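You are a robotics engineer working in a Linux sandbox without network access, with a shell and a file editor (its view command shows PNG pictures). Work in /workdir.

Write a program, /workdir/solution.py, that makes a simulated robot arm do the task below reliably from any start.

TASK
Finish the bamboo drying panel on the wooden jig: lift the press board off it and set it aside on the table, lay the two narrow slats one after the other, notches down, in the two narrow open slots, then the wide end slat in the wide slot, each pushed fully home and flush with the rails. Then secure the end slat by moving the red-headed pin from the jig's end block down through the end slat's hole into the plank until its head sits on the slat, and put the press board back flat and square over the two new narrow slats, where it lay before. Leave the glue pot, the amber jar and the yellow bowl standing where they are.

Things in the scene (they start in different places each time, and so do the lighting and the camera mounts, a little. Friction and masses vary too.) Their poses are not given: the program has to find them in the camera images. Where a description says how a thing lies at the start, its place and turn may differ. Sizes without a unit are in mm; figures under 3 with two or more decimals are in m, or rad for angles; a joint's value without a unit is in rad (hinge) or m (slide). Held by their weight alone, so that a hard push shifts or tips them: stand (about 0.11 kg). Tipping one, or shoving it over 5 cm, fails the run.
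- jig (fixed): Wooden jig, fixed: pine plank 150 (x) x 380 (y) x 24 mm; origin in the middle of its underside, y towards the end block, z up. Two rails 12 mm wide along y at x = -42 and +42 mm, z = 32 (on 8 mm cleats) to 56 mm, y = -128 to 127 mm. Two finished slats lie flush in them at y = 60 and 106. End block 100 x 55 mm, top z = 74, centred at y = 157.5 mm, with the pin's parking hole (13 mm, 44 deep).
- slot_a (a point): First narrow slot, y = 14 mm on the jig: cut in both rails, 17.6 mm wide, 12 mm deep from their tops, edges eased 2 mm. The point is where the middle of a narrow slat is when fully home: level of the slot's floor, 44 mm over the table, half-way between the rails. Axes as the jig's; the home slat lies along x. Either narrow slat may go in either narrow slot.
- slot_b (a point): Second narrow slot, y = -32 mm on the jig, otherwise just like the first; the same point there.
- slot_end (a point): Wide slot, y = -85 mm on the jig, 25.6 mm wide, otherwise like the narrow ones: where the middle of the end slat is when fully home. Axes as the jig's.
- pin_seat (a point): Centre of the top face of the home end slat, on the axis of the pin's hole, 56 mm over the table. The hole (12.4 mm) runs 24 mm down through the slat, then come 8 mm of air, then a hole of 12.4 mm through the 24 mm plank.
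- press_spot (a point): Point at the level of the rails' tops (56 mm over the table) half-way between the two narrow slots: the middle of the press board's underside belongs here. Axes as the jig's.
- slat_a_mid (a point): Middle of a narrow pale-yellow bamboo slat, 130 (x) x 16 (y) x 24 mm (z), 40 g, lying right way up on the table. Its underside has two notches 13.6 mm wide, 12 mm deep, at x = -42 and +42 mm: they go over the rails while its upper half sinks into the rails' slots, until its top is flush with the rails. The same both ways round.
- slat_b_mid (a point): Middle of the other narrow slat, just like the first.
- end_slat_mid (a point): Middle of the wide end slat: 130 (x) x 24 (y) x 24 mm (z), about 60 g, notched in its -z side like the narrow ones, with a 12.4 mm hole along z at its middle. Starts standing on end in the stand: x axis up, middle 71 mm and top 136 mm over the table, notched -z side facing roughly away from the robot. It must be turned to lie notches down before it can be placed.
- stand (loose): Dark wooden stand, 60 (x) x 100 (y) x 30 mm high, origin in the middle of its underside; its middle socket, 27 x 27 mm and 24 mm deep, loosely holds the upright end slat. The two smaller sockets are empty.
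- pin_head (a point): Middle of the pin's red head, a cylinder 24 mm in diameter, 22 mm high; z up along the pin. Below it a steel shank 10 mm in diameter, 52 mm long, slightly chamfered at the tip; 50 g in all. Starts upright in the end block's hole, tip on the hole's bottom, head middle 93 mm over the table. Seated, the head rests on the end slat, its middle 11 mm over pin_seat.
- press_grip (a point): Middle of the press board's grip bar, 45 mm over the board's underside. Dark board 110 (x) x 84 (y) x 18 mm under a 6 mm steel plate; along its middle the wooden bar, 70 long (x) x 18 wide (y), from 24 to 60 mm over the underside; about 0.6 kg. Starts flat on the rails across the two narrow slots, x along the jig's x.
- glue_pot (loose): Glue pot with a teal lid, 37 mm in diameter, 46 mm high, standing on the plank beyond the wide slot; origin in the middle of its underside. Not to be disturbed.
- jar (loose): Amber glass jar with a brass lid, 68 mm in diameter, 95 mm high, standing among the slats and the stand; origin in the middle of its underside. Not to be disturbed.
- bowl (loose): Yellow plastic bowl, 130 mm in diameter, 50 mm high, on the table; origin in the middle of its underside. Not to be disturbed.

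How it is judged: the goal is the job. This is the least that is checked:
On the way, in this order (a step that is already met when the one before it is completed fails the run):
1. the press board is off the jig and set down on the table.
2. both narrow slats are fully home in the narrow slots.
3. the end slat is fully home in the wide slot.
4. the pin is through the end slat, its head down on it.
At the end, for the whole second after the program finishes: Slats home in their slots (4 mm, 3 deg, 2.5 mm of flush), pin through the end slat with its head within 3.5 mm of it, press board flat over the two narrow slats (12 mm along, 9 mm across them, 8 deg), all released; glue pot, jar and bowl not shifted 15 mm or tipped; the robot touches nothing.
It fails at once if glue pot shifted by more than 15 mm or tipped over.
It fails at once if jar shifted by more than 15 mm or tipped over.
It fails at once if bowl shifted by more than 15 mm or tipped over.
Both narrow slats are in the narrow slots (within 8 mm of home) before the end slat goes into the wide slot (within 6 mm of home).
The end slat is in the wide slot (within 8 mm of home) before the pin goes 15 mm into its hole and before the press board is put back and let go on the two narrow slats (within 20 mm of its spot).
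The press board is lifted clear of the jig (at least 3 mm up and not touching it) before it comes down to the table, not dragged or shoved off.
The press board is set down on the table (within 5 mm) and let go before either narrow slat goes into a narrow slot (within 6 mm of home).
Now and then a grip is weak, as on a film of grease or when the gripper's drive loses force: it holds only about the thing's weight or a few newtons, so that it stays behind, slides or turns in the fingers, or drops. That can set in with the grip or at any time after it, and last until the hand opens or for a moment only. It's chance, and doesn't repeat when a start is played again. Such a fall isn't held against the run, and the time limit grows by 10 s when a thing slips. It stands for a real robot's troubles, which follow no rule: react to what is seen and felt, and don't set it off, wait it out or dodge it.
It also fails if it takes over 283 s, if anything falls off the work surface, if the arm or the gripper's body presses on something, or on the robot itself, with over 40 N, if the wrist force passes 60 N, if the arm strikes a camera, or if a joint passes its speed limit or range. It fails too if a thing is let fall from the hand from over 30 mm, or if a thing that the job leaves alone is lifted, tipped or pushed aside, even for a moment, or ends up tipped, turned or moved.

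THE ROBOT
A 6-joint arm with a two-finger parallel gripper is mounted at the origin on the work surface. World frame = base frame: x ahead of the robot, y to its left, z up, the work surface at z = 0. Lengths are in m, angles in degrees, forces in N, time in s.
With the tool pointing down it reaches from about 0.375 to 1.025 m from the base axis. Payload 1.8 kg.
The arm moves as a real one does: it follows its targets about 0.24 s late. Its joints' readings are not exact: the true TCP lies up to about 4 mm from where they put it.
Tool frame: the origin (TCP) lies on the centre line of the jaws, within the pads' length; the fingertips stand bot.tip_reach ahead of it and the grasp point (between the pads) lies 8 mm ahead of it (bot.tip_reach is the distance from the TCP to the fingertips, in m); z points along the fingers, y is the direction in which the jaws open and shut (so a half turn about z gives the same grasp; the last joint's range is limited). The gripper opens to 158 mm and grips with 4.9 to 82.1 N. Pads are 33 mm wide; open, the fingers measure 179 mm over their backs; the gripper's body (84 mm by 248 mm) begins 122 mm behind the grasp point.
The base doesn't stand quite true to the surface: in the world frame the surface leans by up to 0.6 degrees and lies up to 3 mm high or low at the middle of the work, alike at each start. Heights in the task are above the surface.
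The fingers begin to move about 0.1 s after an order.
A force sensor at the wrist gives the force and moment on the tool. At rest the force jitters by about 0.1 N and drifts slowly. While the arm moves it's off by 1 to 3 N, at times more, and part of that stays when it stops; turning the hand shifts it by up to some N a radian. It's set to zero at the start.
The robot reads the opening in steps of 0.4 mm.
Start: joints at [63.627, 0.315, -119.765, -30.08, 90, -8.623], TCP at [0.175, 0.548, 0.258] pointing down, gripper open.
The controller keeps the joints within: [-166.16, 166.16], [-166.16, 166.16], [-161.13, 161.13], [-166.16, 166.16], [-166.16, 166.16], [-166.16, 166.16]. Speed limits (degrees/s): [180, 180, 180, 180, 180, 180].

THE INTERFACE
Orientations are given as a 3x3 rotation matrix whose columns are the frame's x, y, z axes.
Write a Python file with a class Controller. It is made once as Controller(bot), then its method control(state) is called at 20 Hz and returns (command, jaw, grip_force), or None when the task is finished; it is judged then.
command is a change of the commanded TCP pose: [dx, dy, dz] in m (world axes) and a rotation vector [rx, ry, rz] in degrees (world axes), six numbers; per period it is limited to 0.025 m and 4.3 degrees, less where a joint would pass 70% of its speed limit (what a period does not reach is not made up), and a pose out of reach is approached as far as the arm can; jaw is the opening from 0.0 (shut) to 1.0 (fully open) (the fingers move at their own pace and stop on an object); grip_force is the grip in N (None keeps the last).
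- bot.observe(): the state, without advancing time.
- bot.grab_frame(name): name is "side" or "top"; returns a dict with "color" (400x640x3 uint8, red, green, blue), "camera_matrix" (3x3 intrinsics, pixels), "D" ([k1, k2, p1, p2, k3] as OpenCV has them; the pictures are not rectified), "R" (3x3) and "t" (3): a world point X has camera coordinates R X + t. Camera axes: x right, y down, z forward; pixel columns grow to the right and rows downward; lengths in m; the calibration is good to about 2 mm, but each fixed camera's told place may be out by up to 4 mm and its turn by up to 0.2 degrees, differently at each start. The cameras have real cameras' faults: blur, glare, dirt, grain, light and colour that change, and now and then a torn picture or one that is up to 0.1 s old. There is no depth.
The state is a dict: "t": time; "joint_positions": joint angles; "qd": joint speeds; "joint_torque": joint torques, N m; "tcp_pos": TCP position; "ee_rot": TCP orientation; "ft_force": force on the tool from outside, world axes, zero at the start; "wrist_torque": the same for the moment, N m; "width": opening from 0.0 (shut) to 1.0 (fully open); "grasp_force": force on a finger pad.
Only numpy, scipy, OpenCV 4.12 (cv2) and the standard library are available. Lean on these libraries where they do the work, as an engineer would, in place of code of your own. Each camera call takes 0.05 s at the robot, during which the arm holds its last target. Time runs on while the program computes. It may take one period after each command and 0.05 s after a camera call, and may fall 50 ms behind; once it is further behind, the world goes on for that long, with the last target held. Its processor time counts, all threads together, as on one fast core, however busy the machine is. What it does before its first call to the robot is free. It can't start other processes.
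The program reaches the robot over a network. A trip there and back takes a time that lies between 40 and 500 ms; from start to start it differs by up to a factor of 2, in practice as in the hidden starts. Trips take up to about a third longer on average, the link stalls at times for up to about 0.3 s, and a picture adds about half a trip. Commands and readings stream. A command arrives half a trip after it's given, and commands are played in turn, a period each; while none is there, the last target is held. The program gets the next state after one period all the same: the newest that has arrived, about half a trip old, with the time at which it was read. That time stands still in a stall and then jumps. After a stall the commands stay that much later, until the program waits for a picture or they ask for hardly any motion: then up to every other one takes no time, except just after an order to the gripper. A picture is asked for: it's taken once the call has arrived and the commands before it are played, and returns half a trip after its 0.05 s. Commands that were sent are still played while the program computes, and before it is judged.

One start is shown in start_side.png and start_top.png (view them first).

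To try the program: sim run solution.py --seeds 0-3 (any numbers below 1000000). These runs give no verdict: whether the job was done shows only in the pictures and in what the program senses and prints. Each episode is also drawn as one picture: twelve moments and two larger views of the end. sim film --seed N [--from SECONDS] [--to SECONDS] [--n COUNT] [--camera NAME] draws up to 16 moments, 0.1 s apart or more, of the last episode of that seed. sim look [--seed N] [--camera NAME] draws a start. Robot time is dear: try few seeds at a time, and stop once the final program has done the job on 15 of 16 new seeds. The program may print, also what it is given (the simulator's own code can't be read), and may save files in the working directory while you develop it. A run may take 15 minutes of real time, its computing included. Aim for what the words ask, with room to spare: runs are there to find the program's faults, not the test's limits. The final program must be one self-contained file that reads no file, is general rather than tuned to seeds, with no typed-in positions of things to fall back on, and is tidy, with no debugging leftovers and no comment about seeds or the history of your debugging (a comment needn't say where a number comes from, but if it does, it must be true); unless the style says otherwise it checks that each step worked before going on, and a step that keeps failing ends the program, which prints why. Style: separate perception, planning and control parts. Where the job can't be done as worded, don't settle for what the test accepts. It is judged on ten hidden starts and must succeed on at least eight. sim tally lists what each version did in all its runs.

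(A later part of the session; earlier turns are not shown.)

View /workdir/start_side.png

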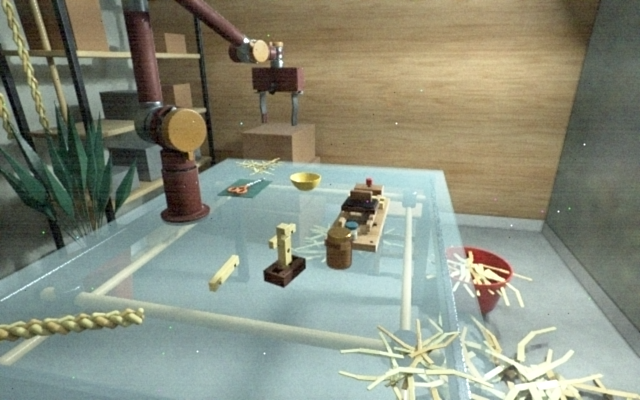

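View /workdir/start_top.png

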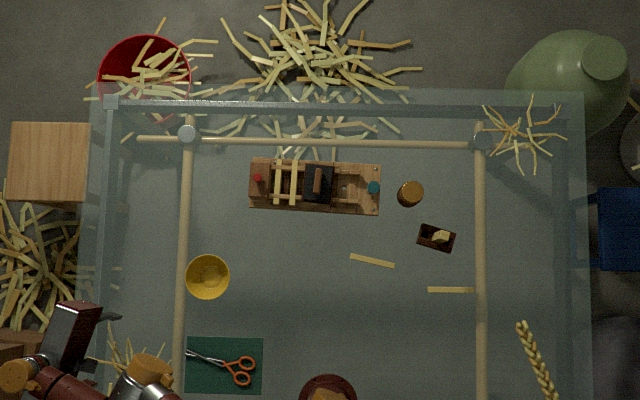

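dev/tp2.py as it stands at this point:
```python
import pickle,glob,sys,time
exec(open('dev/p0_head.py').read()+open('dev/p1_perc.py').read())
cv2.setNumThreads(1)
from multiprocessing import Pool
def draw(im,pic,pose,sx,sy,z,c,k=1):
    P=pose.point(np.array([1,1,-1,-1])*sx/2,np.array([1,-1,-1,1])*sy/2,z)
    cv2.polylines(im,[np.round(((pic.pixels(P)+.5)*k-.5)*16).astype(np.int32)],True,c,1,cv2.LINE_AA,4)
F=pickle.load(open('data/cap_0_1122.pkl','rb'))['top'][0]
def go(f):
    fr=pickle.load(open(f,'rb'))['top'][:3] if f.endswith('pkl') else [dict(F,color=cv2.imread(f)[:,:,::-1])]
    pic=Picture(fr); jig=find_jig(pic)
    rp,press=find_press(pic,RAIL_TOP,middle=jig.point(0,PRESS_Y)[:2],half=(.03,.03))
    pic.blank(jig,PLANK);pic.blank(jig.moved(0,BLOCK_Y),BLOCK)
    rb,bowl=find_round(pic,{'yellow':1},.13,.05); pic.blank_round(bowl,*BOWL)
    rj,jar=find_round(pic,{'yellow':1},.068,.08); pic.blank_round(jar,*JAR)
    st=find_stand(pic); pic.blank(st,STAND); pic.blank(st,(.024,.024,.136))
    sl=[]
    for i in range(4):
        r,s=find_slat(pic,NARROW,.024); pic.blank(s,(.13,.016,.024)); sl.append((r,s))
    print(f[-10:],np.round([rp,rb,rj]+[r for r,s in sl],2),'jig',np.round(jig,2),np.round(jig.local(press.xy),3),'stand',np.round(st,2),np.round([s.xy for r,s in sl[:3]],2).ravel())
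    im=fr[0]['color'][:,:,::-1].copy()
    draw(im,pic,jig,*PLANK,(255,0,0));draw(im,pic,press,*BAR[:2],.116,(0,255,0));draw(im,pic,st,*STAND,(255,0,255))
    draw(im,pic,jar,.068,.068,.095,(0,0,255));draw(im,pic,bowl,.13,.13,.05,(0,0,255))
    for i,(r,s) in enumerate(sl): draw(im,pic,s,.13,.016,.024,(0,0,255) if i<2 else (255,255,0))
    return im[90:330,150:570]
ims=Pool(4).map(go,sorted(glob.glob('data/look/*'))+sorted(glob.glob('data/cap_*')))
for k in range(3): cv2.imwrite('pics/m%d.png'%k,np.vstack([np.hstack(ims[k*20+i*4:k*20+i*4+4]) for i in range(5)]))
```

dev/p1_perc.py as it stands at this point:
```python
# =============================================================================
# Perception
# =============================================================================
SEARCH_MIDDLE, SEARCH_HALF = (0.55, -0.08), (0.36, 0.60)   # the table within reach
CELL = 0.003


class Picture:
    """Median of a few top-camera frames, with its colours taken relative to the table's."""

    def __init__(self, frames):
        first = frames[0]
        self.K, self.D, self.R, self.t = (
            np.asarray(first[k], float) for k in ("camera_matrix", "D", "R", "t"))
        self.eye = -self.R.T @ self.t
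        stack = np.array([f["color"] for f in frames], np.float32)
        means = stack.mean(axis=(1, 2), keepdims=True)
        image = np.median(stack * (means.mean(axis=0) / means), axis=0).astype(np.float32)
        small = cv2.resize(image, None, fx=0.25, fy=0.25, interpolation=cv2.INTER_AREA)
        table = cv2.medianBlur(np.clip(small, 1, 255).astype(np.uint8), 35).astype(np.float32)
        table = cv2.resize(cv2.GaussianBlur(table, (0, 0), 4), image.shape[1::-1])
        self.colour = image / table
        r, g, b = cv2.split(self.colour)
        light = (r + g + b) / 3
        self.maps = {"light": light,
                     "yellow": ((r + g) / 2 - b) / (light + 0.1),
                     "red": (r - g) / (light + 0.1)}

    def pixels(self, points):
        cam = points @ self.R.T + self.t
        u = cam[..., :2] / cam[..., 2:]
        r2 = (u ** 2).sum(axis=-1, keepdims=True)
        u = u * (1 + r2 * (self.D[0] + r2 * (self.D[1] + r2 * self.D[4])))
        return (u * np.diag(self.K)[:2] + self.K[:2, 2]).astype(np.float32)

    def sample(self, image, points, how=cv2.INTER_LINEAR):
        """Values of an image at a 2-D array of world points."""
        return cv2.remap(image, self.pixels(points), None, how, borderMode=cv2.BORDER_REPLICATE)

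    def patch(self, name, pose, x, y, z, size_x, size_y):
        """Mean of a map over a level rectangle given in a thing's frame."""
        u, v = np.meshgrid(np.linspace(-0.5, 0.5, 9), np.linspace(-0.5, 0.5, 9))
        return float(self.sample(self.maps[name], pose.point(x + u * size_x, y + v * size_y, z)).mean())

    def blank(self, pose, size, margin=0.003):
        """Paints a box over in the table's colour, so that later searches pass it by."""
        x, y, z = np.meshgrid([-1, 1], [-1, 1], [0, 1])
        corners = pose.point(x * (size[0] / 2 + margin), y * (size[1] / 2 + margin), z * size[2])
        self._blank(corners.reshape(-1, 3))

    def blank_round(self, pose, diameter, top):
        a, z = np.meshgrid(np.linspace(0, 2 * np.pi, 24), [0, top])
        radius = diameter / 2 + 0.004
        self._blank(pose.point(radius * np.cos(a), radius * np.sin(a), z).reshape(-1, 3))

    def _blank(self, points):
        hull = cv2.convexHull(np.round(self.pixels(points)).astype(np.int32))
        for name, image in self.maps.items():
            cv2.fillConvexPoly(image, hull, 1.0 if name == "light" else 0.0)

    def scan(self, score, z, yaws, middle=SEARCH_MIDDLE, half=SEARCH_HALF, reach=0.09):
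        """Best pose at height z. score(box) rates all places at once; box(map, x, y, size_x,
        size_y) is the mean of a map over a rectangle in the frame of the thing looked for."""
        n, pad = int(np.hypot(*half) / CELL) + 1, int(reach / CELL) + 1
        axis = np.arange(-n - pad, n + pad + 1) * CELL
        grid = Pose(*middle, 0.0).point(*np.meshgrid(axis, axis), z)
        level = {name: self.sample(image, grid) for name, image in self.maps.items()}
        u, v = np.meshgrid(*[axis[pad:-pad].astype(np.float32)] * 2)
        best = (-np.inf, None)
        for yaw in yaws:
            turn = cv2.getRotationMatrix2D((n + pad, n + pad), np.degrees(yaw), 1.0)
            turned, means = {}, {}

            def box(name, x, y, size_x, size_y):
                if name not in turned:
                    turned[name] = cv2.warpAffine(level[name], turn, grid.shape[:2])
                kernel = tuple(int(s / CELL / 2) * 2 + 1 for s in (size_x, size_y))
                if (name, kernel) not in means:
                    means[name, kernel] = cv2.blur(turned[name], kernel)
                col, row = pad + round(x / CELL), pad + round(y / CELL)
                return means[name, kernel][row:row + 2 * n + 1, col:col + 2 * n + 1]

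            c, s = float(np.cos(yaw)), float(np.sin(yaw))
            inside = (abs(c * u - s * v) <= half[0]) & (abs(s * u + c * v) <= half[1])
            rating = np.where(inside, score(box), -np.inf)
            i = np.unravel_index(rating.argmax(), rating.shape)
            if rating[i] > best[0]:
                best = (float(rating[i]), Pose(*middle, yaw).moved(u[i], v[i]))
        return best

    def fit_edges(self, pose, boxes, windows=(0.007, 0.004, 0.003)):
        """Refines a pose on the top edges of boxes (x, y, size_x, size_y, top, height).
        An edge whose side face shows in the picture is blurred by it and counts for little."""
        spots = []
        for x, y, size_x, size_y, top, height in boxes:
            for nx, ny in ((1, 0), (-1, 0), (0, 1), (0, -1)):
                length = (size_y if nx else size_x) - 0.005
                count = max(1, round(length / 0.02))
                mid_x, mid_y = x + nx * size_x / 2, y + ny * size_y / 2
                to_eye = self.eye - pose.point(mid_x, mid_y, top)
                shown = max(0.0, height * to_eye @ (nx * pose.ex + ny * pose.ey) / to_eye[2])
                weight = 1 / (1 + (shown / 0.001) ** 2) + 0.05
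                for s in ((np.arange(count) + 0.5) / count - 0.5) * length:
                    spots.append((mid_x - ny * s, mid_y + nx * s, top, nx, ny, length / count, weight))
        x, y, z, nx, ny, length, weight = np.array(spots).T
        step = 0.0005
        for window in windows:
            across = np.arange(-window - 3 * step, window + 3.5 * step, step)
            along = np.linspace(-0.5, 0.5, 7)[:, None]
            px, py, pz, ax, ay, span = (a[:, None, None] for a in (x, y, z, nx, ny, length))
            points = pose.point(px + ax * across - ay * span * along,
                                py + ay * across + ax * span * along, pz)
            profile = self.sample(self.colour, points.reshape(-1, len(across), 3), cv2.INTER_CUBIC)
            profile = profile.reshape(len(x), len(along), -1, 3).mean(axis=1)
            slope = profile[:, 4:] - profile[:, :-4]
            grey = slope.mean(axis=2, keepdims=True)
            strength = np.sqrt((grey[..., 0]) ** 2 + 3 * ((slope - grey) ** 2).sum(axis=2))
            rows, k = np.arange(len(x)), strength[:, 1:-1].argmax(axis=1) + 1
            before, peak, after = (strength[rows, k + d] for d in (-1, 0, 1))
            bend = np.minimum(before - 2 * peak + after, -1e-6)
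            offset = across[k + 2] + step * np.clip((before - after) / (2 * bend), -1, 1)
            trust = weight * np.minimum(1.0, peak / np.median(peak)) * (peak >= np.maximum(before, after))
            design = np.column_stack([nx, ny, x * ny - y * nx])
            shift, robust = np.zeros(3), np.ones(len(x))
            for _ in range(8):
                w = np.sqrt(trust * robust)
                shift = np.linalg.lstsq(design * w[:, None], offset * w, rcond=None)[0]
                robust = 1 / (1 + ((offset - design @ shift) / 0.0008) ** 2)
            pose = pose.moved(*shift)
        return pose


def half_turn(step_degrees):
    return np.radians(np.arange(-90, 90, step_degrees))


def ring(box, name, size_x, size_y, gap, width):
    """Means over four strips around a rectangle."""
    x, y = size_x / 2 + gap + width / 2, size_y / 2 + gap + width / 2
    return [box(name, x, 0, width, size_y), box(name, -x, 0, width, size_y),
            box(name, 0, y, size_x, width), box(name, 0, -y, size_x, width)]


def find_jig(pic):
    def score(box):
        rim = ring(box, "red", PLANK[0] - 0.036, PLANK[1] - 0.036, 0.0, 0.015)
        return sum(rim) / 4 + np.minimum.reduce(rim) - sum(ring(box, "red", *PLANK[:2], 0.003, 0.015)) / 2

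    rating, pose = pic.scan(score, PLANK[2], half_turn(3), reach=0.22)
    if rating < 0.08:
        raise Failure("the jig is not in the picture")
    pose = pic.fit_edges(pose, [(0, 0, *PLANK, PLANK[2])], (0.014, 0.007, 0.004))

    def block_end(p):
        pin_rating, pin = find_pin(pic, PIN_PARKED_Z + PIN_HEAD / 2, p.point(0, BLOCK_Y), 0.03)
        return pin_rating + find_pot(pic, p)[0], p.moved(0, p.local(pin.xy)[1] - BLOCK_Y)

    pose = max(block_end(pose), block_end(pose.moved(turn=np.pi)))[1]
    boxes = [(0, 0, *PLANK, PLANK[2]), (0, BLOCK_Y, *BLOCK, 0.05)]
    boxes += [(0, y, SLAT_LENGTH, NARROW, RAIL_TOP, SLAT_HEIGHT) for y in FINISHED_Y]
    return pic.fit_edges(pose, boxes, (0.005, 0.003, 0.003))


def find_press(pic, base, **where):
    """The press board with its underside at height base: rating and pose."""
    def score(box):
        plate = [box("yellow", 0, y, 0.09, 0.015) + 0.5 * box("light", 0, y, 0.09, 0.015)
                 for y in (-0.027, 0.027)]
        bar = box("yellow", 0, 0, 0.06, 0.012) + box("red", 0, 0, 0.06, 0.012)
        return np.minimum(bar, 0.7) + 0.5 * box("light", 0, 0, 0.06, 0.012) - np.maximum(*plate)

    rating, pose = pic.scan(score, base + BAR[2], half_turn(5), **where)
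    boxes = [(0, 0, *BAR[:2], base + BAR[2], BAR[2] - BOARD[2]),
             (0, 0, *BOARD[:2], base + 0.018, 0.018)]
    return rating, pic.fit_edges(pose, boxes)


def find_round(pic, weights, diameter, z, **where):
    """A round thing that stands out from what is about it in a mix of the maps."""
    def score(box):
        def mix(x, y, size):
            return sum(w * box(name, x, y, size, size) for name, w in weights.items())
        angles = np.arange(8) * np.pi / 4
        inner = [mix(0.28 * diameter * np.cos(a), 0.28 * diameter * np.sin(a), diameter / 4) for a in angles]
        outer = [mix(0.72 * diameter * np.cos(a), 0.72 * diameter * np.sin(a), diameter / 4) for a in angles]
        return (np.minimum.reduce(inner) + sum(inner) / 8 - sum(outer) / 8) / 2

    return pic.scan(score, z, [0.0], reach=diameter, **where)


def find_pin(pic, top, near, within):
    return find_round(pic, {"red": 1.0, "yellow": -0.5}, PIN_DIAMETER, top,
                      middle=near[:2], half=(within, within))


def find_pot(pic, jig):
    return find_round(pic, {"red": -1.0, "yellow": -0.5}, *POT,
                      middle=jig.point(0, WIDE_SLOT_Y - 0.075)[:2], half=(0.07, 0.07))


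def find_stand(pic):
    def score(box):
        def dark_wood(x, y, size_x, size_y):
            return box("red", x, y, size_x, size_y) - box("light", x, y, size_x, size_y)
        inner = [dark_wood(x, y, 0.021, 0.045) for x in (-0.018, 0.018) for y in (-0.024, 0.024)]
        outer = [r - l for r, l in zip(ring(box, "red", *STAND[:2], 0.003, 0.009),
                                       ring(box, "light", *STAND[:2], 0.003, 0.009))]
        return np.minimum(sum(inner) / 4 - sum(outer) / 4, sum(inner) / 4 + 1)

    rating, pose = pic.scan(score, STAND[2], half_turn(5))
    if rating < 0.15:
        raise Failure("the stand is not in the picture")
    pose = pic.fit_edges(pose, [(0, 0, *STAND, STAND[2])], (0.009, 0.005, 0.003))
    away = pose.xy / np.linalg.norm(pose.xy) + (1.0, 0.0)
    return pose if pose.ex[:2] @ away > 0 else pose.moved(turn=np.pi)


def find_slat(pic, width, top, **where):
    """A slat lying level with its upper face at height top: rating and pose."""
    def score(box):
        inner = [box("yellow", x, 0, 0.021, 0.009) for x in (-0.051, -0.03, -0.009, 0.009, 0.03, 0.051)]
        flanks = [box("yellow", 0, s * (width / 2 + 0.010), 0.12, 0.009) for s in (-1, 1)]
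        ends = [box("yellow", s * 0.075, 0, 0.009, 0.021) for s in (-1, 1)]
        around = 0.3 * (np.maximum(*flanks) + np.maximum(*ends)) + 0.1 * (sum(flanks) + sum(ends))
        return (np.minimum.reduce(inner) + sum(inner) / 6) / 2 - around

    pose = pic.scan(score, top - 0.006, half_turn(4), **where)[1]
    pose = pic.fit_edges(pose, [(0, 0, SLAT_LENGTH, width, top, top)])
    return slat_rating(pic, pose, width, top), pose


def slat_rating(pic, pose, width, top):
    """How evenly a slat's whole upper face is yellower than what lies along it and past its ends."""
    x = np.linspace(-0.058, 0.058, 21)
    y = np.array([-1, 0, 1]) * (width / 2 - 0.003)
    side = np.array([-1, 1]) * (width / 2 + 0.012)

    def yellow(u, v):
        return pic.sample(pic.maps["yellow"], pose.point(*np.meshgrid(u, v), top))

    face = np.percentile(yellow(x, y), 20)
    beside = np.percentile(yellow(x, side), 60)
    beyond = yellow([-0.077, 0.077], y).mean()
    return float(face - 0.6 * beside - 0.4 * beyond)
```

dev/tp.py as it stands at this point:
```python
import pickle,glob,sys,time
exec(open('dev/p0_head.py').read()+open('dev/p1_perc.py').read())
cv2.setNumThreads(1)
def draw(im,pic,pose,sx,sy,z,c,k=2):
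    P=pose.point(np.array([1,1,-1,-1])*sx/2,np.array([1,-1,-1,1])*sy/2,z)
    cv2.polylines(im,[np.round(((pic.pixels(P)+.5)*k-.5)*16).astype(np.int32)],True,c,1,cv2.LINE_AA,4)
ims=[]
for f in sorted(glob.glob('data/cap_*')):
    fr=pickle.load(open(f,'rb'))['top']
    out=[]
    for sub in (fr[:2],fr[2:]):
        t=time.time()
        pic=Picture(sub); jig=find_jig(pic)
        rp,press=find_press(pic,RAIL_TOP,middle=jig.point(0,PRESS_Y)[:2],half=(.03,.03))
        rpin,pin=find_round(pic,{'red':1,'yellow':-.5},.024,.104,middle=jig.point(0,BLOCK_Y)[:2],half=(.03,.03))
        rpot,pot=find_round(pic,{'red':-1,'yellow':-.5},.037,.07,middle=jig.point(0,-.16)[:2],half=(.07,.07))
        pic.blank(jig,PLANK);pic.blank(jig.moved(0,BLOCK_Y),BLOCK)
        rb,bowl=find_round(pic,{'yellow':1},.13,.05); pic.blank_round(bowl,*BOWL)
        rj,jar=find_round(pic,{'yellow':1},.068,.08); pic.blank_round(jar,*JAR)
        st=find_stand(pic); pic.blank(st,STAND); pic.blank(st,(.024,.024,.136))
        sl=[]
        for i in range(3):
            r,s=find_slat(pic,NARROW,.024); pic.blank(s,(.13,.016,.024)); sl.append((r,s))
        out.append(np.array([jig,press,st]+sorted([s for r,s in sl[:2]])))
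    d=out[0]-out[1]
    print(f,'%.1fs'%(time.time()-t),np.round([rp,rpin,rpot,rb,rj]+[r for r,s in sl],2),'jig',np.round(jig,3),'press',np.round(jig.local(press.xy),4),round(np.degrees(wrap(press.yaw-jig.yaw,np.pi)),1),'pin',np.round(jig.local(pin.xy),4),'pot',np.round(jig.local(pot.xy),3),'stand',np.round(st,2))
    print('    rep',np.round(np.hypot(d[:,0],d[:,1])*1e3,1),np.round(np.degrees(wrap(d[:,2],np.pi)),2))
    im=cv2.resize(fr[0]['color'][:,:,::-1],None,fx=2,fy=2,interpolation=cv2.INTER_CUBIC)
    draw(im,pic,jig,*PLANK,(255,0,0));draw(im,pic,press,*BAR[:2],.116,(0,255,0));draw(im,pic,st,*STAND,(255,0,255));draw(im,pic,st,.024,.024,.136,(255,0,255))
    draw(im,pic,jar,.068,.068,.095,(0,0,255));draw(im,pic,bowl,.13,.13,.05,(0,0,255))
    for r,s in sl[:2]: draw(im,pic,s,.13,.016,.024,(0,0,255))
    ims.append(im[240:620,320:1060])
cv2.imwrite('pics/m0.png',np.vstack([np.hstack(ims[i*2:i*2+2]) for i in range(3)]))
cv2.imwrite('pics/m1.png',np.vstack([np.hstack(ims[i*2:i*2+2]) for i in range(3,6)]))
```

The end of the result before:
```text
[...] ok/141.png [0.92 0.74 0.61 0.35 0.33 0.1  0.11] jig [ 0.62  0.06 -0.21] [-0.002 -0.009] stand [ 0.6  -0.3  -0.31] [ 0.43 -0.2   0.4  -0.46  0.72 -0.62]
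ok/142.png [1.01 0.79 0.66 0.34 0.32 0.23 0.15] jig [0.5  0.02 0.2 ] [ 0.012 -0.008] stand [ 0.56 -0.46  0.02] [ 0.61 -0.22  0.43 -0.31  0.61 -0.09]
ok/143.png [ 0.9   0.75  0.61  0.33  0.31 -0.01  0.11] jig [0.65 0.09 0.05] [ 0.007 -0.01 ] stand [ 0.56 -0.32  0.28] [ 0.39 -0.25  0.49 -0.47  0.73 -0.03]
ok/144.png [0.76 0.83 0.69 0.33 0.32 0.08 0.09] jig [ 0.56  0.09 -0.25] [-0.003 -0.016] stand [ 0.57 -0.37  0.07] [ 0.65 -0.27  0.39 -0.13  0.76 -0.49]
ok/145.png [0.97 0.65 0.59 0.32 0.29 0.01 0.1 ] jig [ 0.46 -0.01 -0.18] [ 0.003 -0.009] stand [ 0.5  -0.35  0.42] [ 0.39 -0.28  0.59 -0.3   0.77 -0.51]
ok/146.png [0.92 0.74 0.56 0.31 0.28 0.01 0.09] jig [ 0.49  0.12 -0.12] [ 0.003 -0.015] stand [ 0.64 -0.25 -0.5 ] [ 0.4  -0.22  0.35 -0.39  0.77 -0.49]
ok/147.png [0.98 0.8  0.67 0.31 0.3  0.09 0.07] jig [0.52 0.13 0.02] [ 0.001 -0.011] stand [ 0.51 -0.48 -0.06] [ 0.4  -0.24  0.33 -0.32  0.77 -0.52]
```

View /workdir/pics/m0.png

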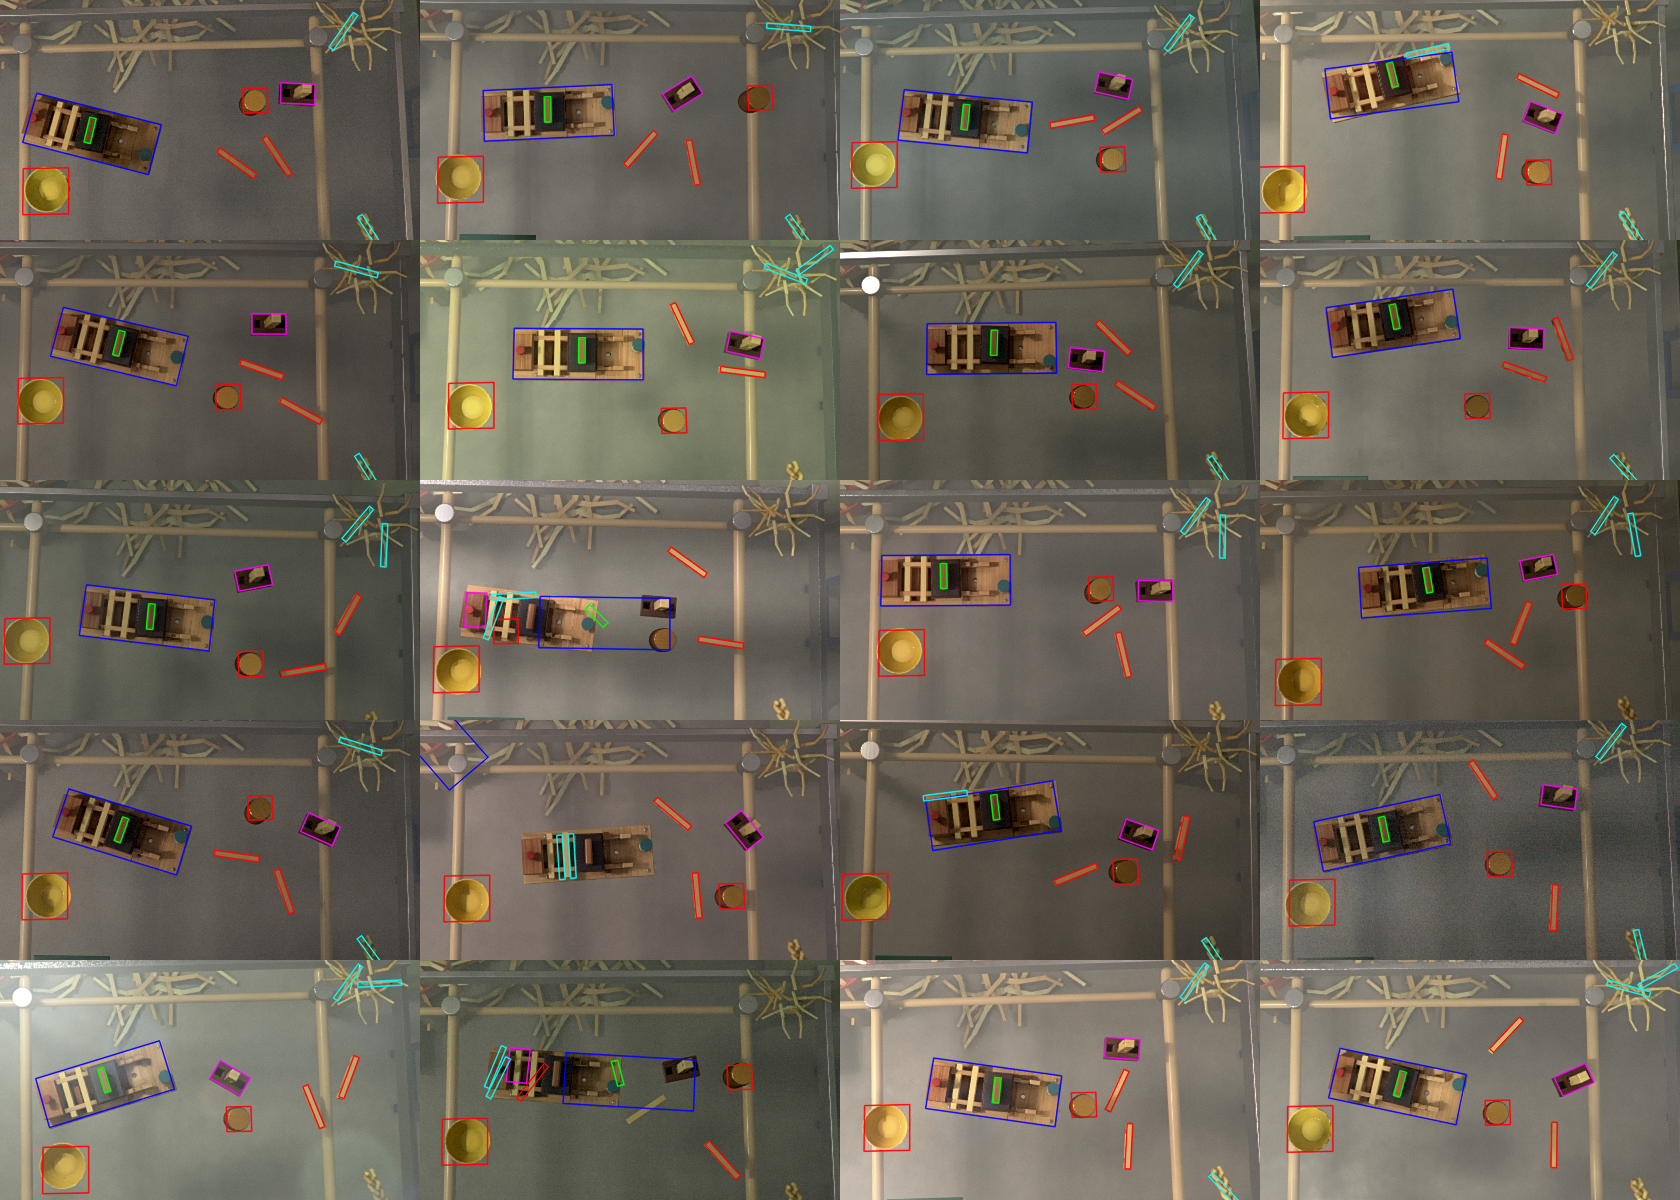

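```bash
cd /workdir; python3 - <<'E'
s=open('dev/p1_perc.py').read()
s=s.replace('''(r - g) / (light + 0.1)}
''','''(r - g) / (light + 0.1)}
        self.maps["wood"] = np.clip(cv2.blur(self.maps["red"], (3, 3)) / 0.2, 0, 1)
''')
a=s.index("        rim = ring("); b=s.index("    rating, pose = pic.scan(score, PLANK")
s=s[:a]+'''        inner = [box("wood", 0, y, 0.135, 0.069) for y in (-0.147, -0.075, 0.075, 0.147)]
        outer = ring(box, "wood", *PLANK[:2], 0.003, 0.021)
        return sum(inner) / 4 + np.minimum.reduce(inner) - sum(outer) / 4

'''+s[b:]
s=s.replace("if rating < 0.08:","if rating < 0.6:")
s=s.replace('''SEARCH_MIDDLE, SEARCH_HALF = (0.55, -0.08), (0.36, 0.60)   # the table within reach
CELL = 0.003
''','''CELL = 0.003
SECTOR_RADII, SECTOR_ANGLE = (0.33, 0.85), np.radians(60)   # the part of the table worked on


def in_sector(x, y):
    radius = np.hypot(x, y)
    return (radius > SECTOR_RADII[0]) & (radius < SECTOR_RADII[1]) & (x > radius * np.cos(SECTOR_ANGLE))
''')
s=s.replace("middle=SEARCH_MIDDLE, half=SEARCH_HALF, reach=0.09","middle=(0.45, 0.0), radius=0.68, reach=0.09")
s=s.replace("int(np.hypot(*half) / CELL) + 1","int(radius / CELL) + 1")
s=s.replace('''        best = (-np.inf, None)
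''','''        allowed = (in_sector(grid[..., 0], grid[..., 1])
                   & (np.hypot(*np.meshgrid(axis, axis)) <= radius)).astype(np.uint8)
        best = (-np.inf, Pose(*middle, 0.0))
''')
a=s.index("            c, s = float(np.cos"); b=s.index("            i = np.unravel")
s=s[:a]+'''            inside = cv2.warpAffine(allowed, turn, allowed.shape, flags=cv2.INTER_NEAREST)
            rating = np.where(inside[pad:-pad, pad:-pad], score(box), -np.inf)
'''+s[b:]
s=s.replace("half=(within, within)","radius=within").replace("half=(0.07, 0.07)","radius=0.08")
s=s.replace('''if name == "light" else''','''if name == "light" else''')
open('dev/p1_perc.py','w').write(s)
E
sed -i 's/half=(.03,.03)/radius=.03/; s/range(4):$/range(3):/' dev/tp2.py dev/tp.py; sed -i 's/for i in range(3):$/for i in range(3):/' dev/tp2.py; time python3 dev/tp2.py | sort | cut -c1-120
```

View /workdir/pics/m1.png

```text
0_1122.pkl [0.83 0.72 0.56 0.29 0.29 0.11] jig [0.64 0.07 0.27] [-0.003 -0.01 ] stand [ 0.61 -0.33  0.42] [ 0.44 -0.1   
0_6055.pkl [1.   0.74 0.63 0.3  0.3  0.07] jig [ 0.62  0.07 -0.21] [-0.    -0.012] stand [ 0.6  -0.25 -0.47] [ 0.48 -0.1
1_1121.pkl [0.85 0.7  0.57 0.3  0.31 0.12] jig [ 0.49  0.18 -0.29] [ 0.002 -0.006] stand [ 0.53 -0.29 -0.52] [ 0.52 -0.1
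1_6137.pkl [0.74 0.47 0.38 0.23 0.25 0.12] jig [ 0.45  0.04 -0.28] [-0.003 -0.006] stand [ 0.57 -0.2  -0.34] [ 0.31 -0.2
6_4068.pkl [0.99 0.79 0.66 0.37 0.32 0.11] jig [ 0.68 -0.   -0.07] [ 0.003 -0.008] stand [ 0.48 -0.3  -0.29] [ 0.61 -0.3
7_4071.pkl [0.9  0.75 0.62 0.33 0.32 0.14] jig [ 0.49  0.15 -0.16] [-0.002 -0.006] stand [ 0.48 -0.28 -0.37] [ 0.43 -0.1
8_4174.pkl [0.95 0.81 0.7  0.34 0.34 0.13] jig [0.57 0.09 0.17] [ 0.002 -0.01 ] stand [ 0.51 -0.5  -0.66] [ 0.58 -0.23  
9_4178.pkl [0.91 0.62 0.54 0.27 0.24 0.12] jig [0.66 0.06 0.16] [ 0.    -0.006] stand [ 0.61 -0.36  0.07] [ 0.49 -0.23  
ok/100.png [0.74 0.79 0.7  0.38 0.38 0.07] jig [ 0.5   0.25 -0.27] [ 0.003 -0.01 ] stand [ 0.61 -0.35 -0.07] [ 0.41 -0.1
ok/101.png [1.01 0.64 0.6  0.31 0.32 0.07] jig [0.56 0.15 0.03] [-0.003 -0.007] stand [ 0.61 -0.25  0.53] [ 0.45 -0.12  
ok/102.png [0.93 0.67 0.6  0.33 0.34 0.11] jig [ 0.54  0.16 -0.12] [ 0.001 -0.01 ] stand [ 0.63 -0.28 -0.25] [ 0.53 -0.3
ok/103.png [0.77 0.76 0.6  0.31 0.31 0.14] jig [0.65 0.14 0.21] [ 0.    -0.014] stand [ 0.54 -0.3  -0.4 ] [ 0.63 -0.29  
ok/104.png [0.9  0.76 0.69 0.34 0.3  0.13] jig [ 0.58  0.17 -0.25] [-0.003 -0.01 ] stand [ 0.64 -0.27 -0.03] [ 0.5  -0.2
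ok/105.png [0.91 0.63 0.58 0.3  0.3  0.09] jig [ 0.55  0.06 -0.03] [-0.002 -0.014] stand [ 0.57 -0.43 -0.24] [ 0.64 -0.2
ok/106.png [0.89 0.83 0.73 0.34 0.33 0.14] jig [ 0.57  0.08 -0.01] [ 0.002 -0.012] stand [ 0.53 -0.2  -0.13] [ 0.42 -0.3
ok/107.png [0.96 0.76 0.68 0.3  0.31 0.11] jig [0.65 0.13 0.13] [-0.002 -0.013] stand [ 0.59 -0.26 -0.07] [ 0.5  -0.25  
ok/108.png [0.93 0.58 0.63 0.32 0.29 0.11] jig [ 0.49  0.09 -0.14] [-0.003 -0.016] stand [ 0.6  -0.22  0.17] [ 0.48 -0.4
ok/109.png [0.83 0.74 0.61 0.3  0.31 0.13] jig [ 0.49  0.2  -0.14] [-0.001 -0.015] stand [ 0.51 -0.17 -0.11] [ 0.64 -0.2
ok/110.png [0.83 0.68 0.62 0.33 0.33 0.04] jig [ 0.6   0.21 -0.01] [-0.003 -0.008] stand [ 0.55 -0.4  -0.04] [ 0.47 -0.2
ok/111.png [0.98 0.82 0.69 0.32 0.31 0.13] jig [0.58 0.04 0.09] [ 0.    -0.012] stand [ 0.62 -0.29  0.17] [ 0.46 -0.24  
ok/116.png [0.27 0.13 0.16 0.27 0.24 0.05] jig [ 0.36  0.33 -1.49] [ 0.018 -0.038] stand [ 0.54 -0.15 -0.55] [ 0.53 -0.5
ok/117.png [0.94 0.87 0.66 0.31 0.32 0.1 ] jig [ 0.55  0.13 -0.1 ] [-0.001 -0.013] stand [ 0.56 -0.24  0.17] [ 0.45 -0.1
ok/118.png [0.89 0.54 0.54 0.31 0.3  0.14] jig [ 0.5   0.07 -0.16] [-0.002 -0.013] stand [ 0.62 -0.31 -0.1 ] [ 0.5  -0.2
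ok/119.png [0.93 0.68 0.61 0.32 0.31 0.1 ] jig [ 0.52  0.12 -0.23] [-0.    -0.015] stand [ 0.53 -0.39  0.39] [ 0.34 -0.3
ok/120.png [0.95 0.74 0.36 0.33 0.22 0.14] jig [0.58 0.05 0.08] [-0.001 -0.01 ] stand [ 0.26 -0.2   0.27] [ 0.49 -0.39  
ok/121.png [0.99 0.78 0.71 0.34 0.33 0.14] jig [0.47 0.24 0.04] [ 0.    -0.008] stand [ 0.52 -0.44 -0.22] [ 0.32 -0.31  
ok/122.png [0.94 0.69 0.66 0.33 0.33 0.11] jig [ 0.69 -0.   -0.17] [ 0.001 -0.009] stand [ 0.67 -0.31  0.18] [ 0.51 -0.2
ok/123.png [0.53 0.8  0.66 0.32 0.18 0.12] jig [ 0.48 -0.01 -0.21] [-0.004 -0.007] stand [ 0.58 -0.32 -0.88] [ 0.38 -0.2
ok/128.png [1.01 0.75 0.6  0.34 0.24 0.12] jig [ 0.65  0.18 -0.07] [-0.01 -0.01] stand [ 0.56 -0.18 -0.36] [ 0.36 -0.25 
ok/129.png [1.05 0.65 0.6  0.31 0.32 0.13] jig [0.56 0.14 0.24] [ 0.    -0.006] stand [ 0.52 -0.48 -0.25] [ 0.36 -0.27  
ok/130.png [0.91 0.74 0.62 0.31 0.34 0.13] jig [ 0.53  0.13 -0.09] [ 0.001 -0.009] stand [ 0.46 -0.4  -0.78] [ 0.48 -0.1
ok/131.png [0.93 0.8  0.69 0.35 0.35 0.16] jig [ 0.62 -0.   -0.24] [-0.005 -0.005] stand [ 0.53 -0.28 -0.42] [ 0.36 -0.3
ok/132.png [0.94 0.7  0.62 0.32 0.3  0.01] jig [0.62 0.03 0.23] [ 0.002 -0.009] stand [ 0.48 -0.43 -0.1 ] [ 0.55 -0.32  
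ok/133.png [1.   0.75 0.68 0.32 0.31 0.15] jig [0.5  0.06 0.04] [ 0.   -0.01] stand [ 0.47 -0.26 -0.19] [ 0.63 -0.31  0.
ok/134.png [1.04 0.76 0.63 0.3  0.21 0.16] jig [0.66 0.13 0.15] [-0.004 -0.009] stand [ 0.7  -0.18 -0.49] [ 0.51 -0.24  
ok/135.png [1.   0.84 0.63 0.3  0.28 0.13] jig [ 0.56 -0.01  0.29] [-0.003 -0.012] stand [ 0.48 -0.48 -0.02] [ 0.33 -0.2
ok/136.png [1.   0.74 0.64 0.33 0.26 0.13] jig [ 0.67  0.15 -0.09] [-0.    -0.013] stand [ 0.6  -0.16  0.07] [ 0.32 -0.3
ok/137.png [0.9  0.78 0.67 0.32 0.32 0.13] jig [0.59 0.18 0.07] [-0.002 -0.01 ] stand [ 0.47 -0.46 -0.15] [ 0.58 -0.34  
ok/138.png [1.02 0.77 0.61 0.31 0.3  0.13] jig [0.61 0.07 0.26] [ 0.001 -0.008] stand [ 0.48 -0.17  0.08] [ 0.42 -0.05  
ok/139.png [0.94 0.75 0.65 0.32 0.28 0.14] jig [ 0.59  0.08 -0.3 ] [ 0.002 -0.014] stand [ 0.47 -0.41  0.2 ] [ 0.37 -0.2
ok/144.png [0.76 0.83 0.69 0.33 0.32 0.1 ] jig [ 0.56  0.09 -0.25] [-0.003 -0.016] stand [ 0.57 -0.37  0.07] [ 0.65 -0.2
ok/145.png [0.97 0.65 0.59 0.32 0.29 0.11] jig [ 0.46 -0.01 -0.18] [ 0.003 -0.009] stand [ 0.5  -0.35  0.42] [ 0.39 -0.2
ok/146.png [0.92 0.75 0.57 0.31 0.28 0.13] jig [ 0.49  0.12 -0.12] [ 0.003 -0.015] stand [ 0.64 -0.25 -0.5 ] [ 0.4  -0.2
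ok/147.png [0.98 0.8  0.67 0.31 0.3  0.15] jig [0.52 0.13 0.02] [ 0.001 -0.011] stand [ 0.51 -0.48 -0.06] [ 0.4  -0.24  

real	0m30.935s
user	1m49.839s
sys	0m5.572s
```

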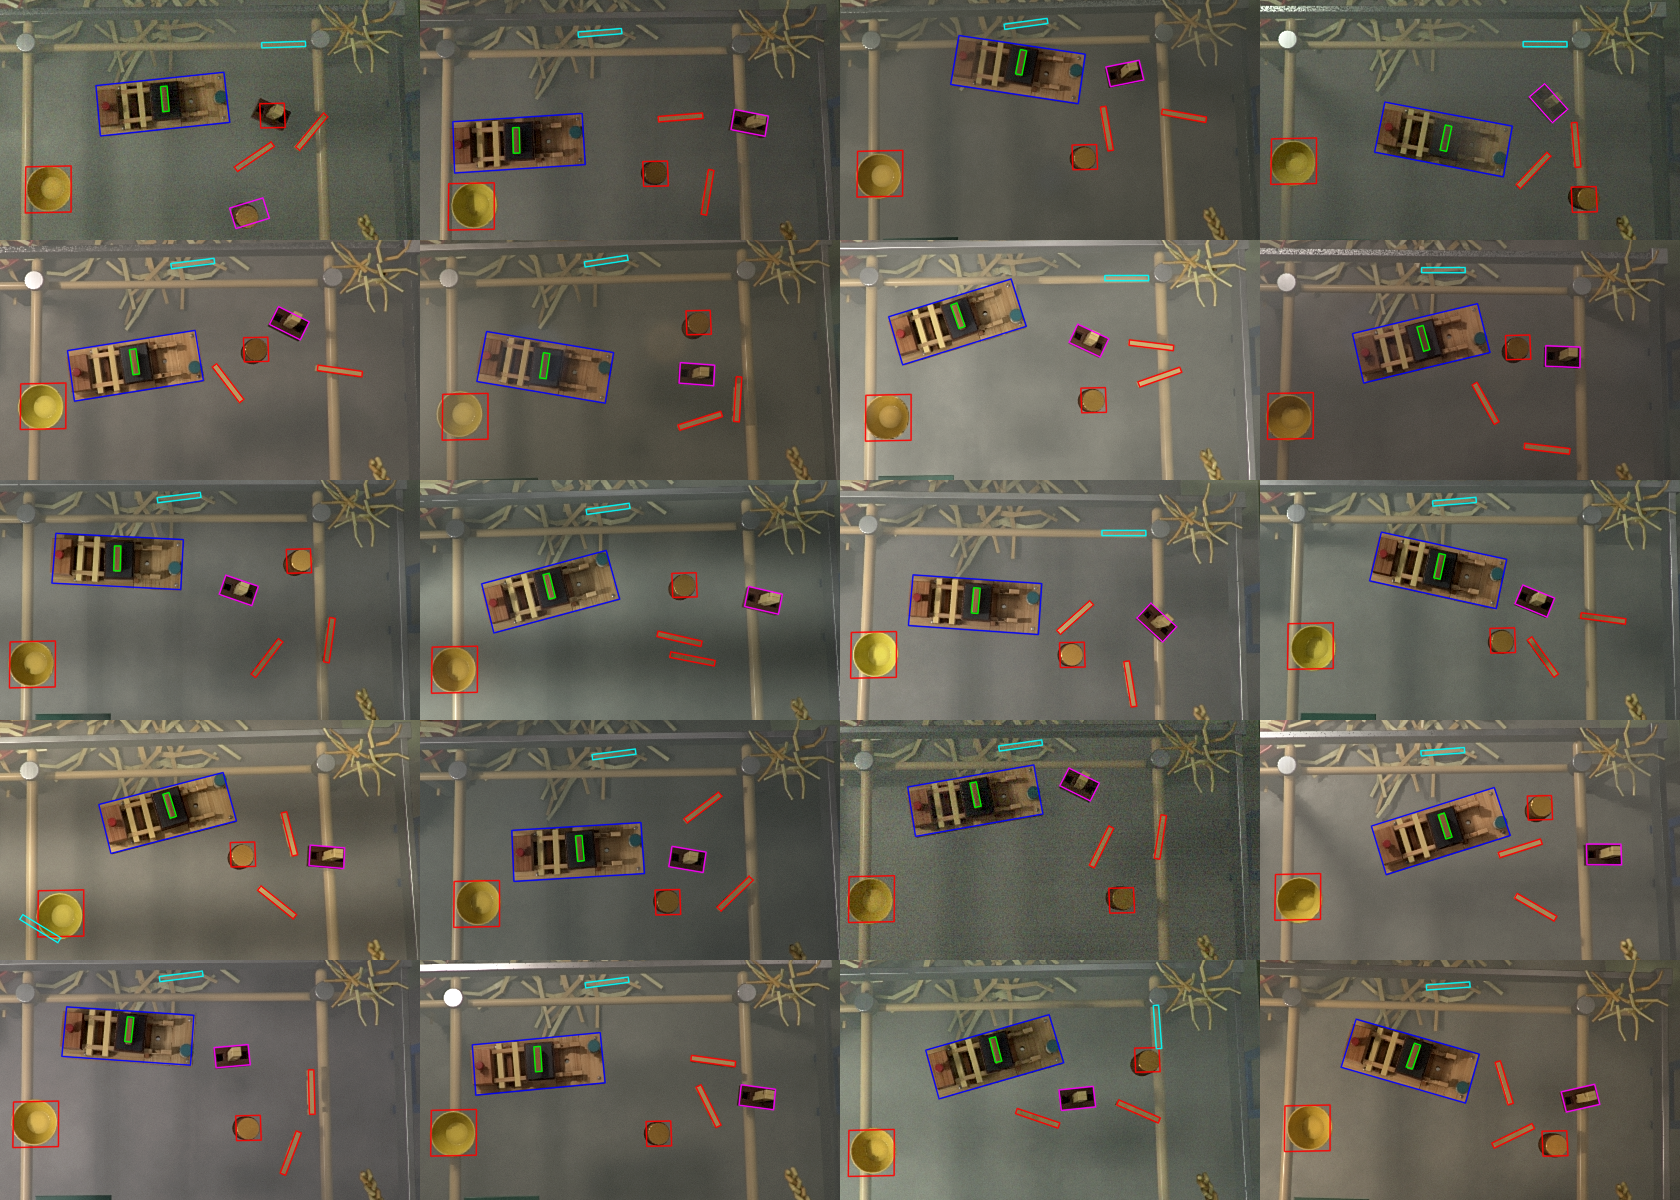

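```bash
cd /workdir; python3 - <<'E'
s=open('dev/p1_perc.py').read()
s=s.replace('''        self.maps["wood"] = np.clip(cv2.blur(self.maps["red"], (3, 3)) / 0.2, 0, 1)
''','''        x, y = np.meshgrid(np.arange(0.1, 0.9, 0.005), np.arange(-0.7, 0.7, 0.005))
        red = cv2.blur(self.maps["red"], (3, 3))
        reds = self.sample(red, np.dstack([x, y, 0 * x]))[in_sector(x, y)]
        self.maps["wood"] = np.clip(red / max(0.05, 0.6 * float(np.percentile(reds, 96))), 0, 1)
''')
s=s.replace("(0.33, 0.85)","(0.24, 0.83)")
s=s.replace("around = 0.3 * (np.maximum(*flanks) + np.maximum(*ends)) + 0.1 * (sum(flanks) + sum(ends))","around = 0.2 * np.maximum(*flanks) + 0.4 * np.maximum(*ends) + 0.1 * (sum(flanks) + sum(ends))")
s=s.replace("face - 0.6 * beside - 0.4 * beyond","face - 0.4 * beside - 0.6 * beyond")
open('dev/p1_perc.py','w').write(s)
E
python3 dev/tp2.py > /tmp/o; sort /tmp/o | cut -c1-112
```

```text
0_1122.pkl [0.83 0.72 0.56 0.29 0.29 0.11] jig [0.64 0.07 0.27] [-0.003 -0.01 ] stand [ 0.61 -0.33  0.42] [ 0.44
0_6055.pkl [1.   0.74 0.63 0.3  0.28 0.06] jig [ 0.62  0.07 -0.21] [-0.    -0.012] stand [ 0.6  -0.25 -0.47] [ 0
1_1121.pkl [0.85 0.7  0.57 0.3  0.31 0.12] jig [ 0.49  0.18 -0.29] [ 0.002 -0.006] stand [ 0.53 -0.29 -0.52] [ 0
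1_6137.pkl [0.74 0.47 0.38 0.25 0.23 0.11] jig [ 0.45  0.04 -0.28] [-0.003 -0.006] stand [ 0.57 -0.2  -0.34] [ 0
2_2156.pkl [1.05 0.82 0.65 0.35 0.33 0.09] jig [ 0.59  0.04 -0.25] [-0.    -0.007] stand [ 0.62 -0.35 -0.02] [ 0
3_2153.pkl [0.83 0.76 0.66 0.33 0.35 0.15] jig [0.47 0.18 0.05] [-0.004 -0.011] stand [ 0.58 -0.34 -0.01] [ 0.42
4_2154.pkl [0.92 0.7  0.56 0.27 0.31 0.11] jig [ 0.59  0.07 -0.13] [-0.004 -0.011] stand [ 0.54 -0.27  0.23] [ 0
5_2152.pkl [0.79 0.79 0.69 0.34 0.31 0.14] jig [ 0.53  0.23 -0.25] [ 0.    -0.011] stand [ 0.7  -0.16 -0.03] [ 0
6_4068.pkl [0.99 0.79 0.66 0.37 0.32 0.11] jig [ 0.68 -0.   -0.07] [ 0.003 -0.008] stand [ 0.48 -0.3  -0.29] [ 0
7_4071.pkl [0.9  0.75 0.62 0.33 0.33 0.09] jig [ 0.49  0.15 -0.16] [-0.002 -0.006] stand [ 0.48 -0.28 -0.37] [ 0
8_4174.pkl [0.95 0.81 0.7  0.34 0.34 0.11] jig [0.57 0.09 0.17] [ 0.002 -0.01 ] stand [ 0.51 -0.5  -0.66] [ 0.58
9_4178.pkl [0.91 0.62 0.54 0.27 0.26 0.12] jig [0.66 0.06 0.16] [ 0.    -0.006] stand [ 0.61 -0.36  0.07] [ 0.49
ok/100.png [0.74 0.79 0.7  0.38 0.38 0.07] jig [ 0.5   0.25 -0.27] [ 0.003 -0.01 ] stand [ 0.61 -0.35 -0.07] [ 0
ok/101.png [1.01 0.64 0.6  0.31 0.32 0.11] jig [0.56 0.15 0.03] [-0.003 -0.007] stand [ 0.61 -0.25  0.53] [ 0.45
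ok/102.png [0.93 0.67 0.6  0.33 0.34 0.13] jig [ 0.54  0.16 -0.12] [ 0.001 -0.01 ] stand [ 0.63 -0.28 -0.25] [ 0
ok/103.png [0.77 0.76 0.6  0.32 0.31 0.07] jig [0.65 0.14 0.21] [ 0.    -0.014] stand [ 0.54 -0.3  -0.4 ] [ 0.63
ok/104.png [0.9  0.76 0.69 0.33 0.27 0.12] jig [ 0.58  0.17 -0.25] [-0.003 -0.01 ] stand [ 0.64 -0.27 -0.03] [ 0
ok/105.png [0.91 0.63 0.58 0.3  0.3  0.12] jig [ 0.55  0.06 -0.03] [-0.002 -0.014] stand [ 0.57 -0.43 -0.24] [ 0
ok/106.png [0.89 0.83 0.73 0.35 0.33 0.13] jig [ 0.57  0.08 -0.01] [ 0.002 -0.012] stand [ 0.53 -0.2  -0.13] [ 0
ok/107.png [0.96 0.76 0.68 0.3  0.3  0.11] jig [0.65 0.13 0.13] [-0.002 -0.013] stand [ 0.59 -0.26 -0.07] [ 0.5 
ok/108.png [0.93 0.58 0.63 0.31 0.26 0.1 ] jig [ 0.49  0.09 -0.14] [-0.003 -0.016] stand [ 0.6  -0.22  0.17] [ 0
ok/109.png [0.83 0.74 0.61 0.3  0.31 0.13] jig [ 0.49  0.2  -0.14] [-0.001 -0.015] stand [ 0.51 -0.17 -0.11] [ 0
ok/110.png [0.83 0.68 0.62 0.33 0.33 0.08] jig [ 0.6   0.21 -0.01] [-0.003 -0.008] stand [ 0.55 -0.4  -0.04] [ 0
ok/111.png [0.98 0.82 0.69 0.32 0.31 0.09] jig [0.58 0.04 0.09] [ 0.    -0.012] stand [ 0.62 -0.29  0.17] [ 0.46
ok/112.png [0.89 0.7  0.64 0.32 0.31 0.14] jig [ 0.56  0.17 -0.32] [-0.005 -0.011] stand [ 0.56 -0.41 -0.45] [ 0
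ok/113.png [0.99 0.74 0.6  0.31 0.32 0.18] jig [0.49 0.03 0.05] [-0.001 -0.005] stand [ 0.55 -0.42 -0.93] [ 0.37
ok/114.png [0.92 0.88 0.76 0.31 0.34 0.09] jig [0.62 0.07 0.09] [-0.002 -0.011] stand [ 0.54 -0.35 -0.37] [ 0.43
ok/115.png [0.91 0.51 0.58 0.29 0.27 0.08] jig [0.56 0.17 0.19] [-0.006 -0.015] stand [ 0.65 -0.36 -0.17] [ 0.33
ok/116.png [ 0.54  0.49  0.44  0.28  0.23 -0.02] jig [0.53 0.22 0.28] [-0.003 -0.011] stand [ 0.54 -0.15 -0.55] 
ok/117.png [0.94 0.87 0.66 0.32 0.32 0.08] jig [ 0.55  0.13 -0.1 ] [-0.001 -0.013] stand [ 0.56 -0.24  0.17] [ 0
ok/118.png [0.89 0.54 0.54 0.31 0.3  0.07] jig [ 0.5   0.07 -0.16] [-0.002 -0.013] stand [ 0.62 -0.31 -0.1 ] [ 0
ok/119.png [0.93 0.68 0.61 0.32 0.31 0.1 ] jig [ 0.52  0.12 -0.23] [-0.    -0.015] stand [ 0.53 -0.39  0.39] [ 0
ok/120.png [0.95 0.74 0.56 0.34 0.22 0.13] jig [0.58 0.05 0.08] [-0.001 -0.01 ] stand [ 0.55 -0.27 -0.45] [ 0.49
ok/121.png [0.99 0.78 0.71 0.35 0.33 0.13] jig [0.47 0.24 0.04] [ 0.    -0.008] stand [ 0.52 -0.44 -0.22] [ 0.32
ok/122.png [0.94 0.69 0.66 0.33 0.33 0.11] jig [ 0.69 -0.   -0.17] [ 0.001 -0.009] stand [ 0.67 -0.31  0.18] [ 0
ok/123.png [0.53 0.8  0.66 0.31 0.19 0.11] jig [ 0.48 -0.01 -0.21] [-0.004 -0.007] stand [ 0.58 -0.32 -0.88] [ 0
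ok/124.png [0.9  0.71 0.64 0.32 0.31 0.14] jig [0.52 0.13 0.14] [-0.001 -0.006] stand [ 0.64 -0.33 -0.49] [ 0.46
ok/125.png [0.64 0.34 0.51 0.3  0.28 0.07] jig [ 0.52  0.16 -0.19] [-0.005 -0.009] stand [ 0.49 -0.28 -0.1 ] [ 0
ok/126.png [0.96 0.65 0.59 0.3  0.29 0.03] jig [0.65 0.18 0.28] [-0.006 -0.012] stand [ 0.59 -0.21 -0.47] [ 0.57
ok/127.png [0.88 0.66 0.61 0.33 0.32 0.09] jig [0.59 0.05 0.22] [-0.003 -0.009] stand [ 0.54 -0.36 -0.06] [ 0.27
ok/128.png [1.01 0.75 0.6  0.34 0.25 0.08] jig [ 0.65  0.18 -0.07] [-0.01 -0.01] stand [ 0.56 -0.18 -0.36] [ 0.3
ok/129.png [1.05 0.65 0.6  0.31 0.33 0.13] jig [0.56 0.14 0.24] [ 0.    -0.006] stand [ 0.52 -0.48 -0.25] [ 0.36
ok/130.png [0.92 0.74 0.62 0.34 0.31 0.12] jig [ 0.53  0.13 -0.09] [ 0.001 -0.009] stand [ 0.46 -0.4  -0.78] [ 0
ok/131.png [ 0.93  0.8   0.69  0.35  0.35 -0.02] jig [ 0.62 -0.   -0.24] [-0.005 -0.005] stand [ 0.53 -0.28 -0.4
ok/132.png [0.94 0.7  0.62 0.32 0.3  0.02] jig [0.62 0.03 0.23] [ 0.002 -0.009] stand [ 0.48 -0.43 -0.1 ] [ 0.55
ok/133.png [1.   0.75 0.68 0.32 0.29 0.15] jig [0.5  0.06 0.04] [ 0.   -0.01] stand [ 0.47 -0.26 -0.19] [ 0.63 -
ok/134.png [1.04 0.76 0.63 0.31 0.2  0.17] jig [0.66 0.13 0.15] [-0.004 -0.009] stand [ 0.7  -0.18 -0.49] [ 0.51
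ok/135.png [1.   0.84 0.63 0.31 0.28 0.12] jig [ 0.56 -0.01  0.29] [-0.003 -0.012] stand [ 0.48 -0.48 -0.02] [ 0
ok/136.png [1.   0.74 0.64 0.33 0.29 0.1 ] jig [ 0.67  0.15 -0.09] [-0.    -0.013] stand [ 0.6  -0.16  0.07] [ 0
ok/137.png [ 0.9   0.78  0.67  0.33  0.32 -0.05] jig [0.59 0.18 0.07] [-0.002 -0.01 ] stand [ 0.47 -0.46 -0.15] 
ok/138.png [1.02 0.77 0.61 0.31 0.28 0.11] jig [0.61 0.07 0.26] [ 0.001 -0.008] stand [ 0.48 -0.17  0.08] [ 0.42
ok/139.png [0.94 0.75 0.65 0.33 0.28 0.14] jig [ 0.59  0.08 -0.3 ] [ 0.002 -0.014] stand [ 0.47 -0.41  0.2 ] [ 0
ok/140.png [0.76 0.78 0.67 0.32 0.31 0.13] jig [ 0.49  0.26 -0.19] [-0.001 -0.014] stand [ 0.61 -0.12  0.21] [ 0
ok/141.png [0.92 0.74 0.61 0.35 0.33 0.11] jig [ 0.62  0.06 -0.21] [-0.002 -0.009] stand [ 0.6  -0.3  -0.31] [ 0
ok/142.png [1.   0.79 0.66 0.34 0.32 0.09] jig [0.51 0.02 0.27] [-0.001 -0.008] stand [ 0.56 -0.46  0.02] [ 0.61
ok/143.png [0.9  0.75 0.61 0.33 0.31 0.09] jig [0.65 0.09 0.09] [-0.    -0.009] stand [ 0.56 -0.32  0.28] [ 0.39
ok/144.png [0.76 0.83 0.69 0.33 0.32 0.12] jig [ 0.56  0.09 -0.25] [-0.003 -0.016] stand [ 0.57 -0.37  0.07] [ 0
ok/145.png [0.97 0.65 0.59 0.32 0.29 0.11] jig [ 0.46 -0.01 -0.18] [ 0.003 -0.009] stand [ 0.5  -0.35  0.42] [ 0
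ok/146.png [0.92 0.75 0.57 0.31 0.29 0.14] jig [ 0.49  0.12 -0.12] [ 0.003 -0.015] stand [ 0.64 -0.25 -0.5 ] [ 0
ok/147.png [0.98 0.8  0.67 0.31 0.3  0.14] jig [0.52 0.13 0.02] [ 0.001 -0.011] stand [ 0.51 -0.48 -0.06] [ 0.4
```

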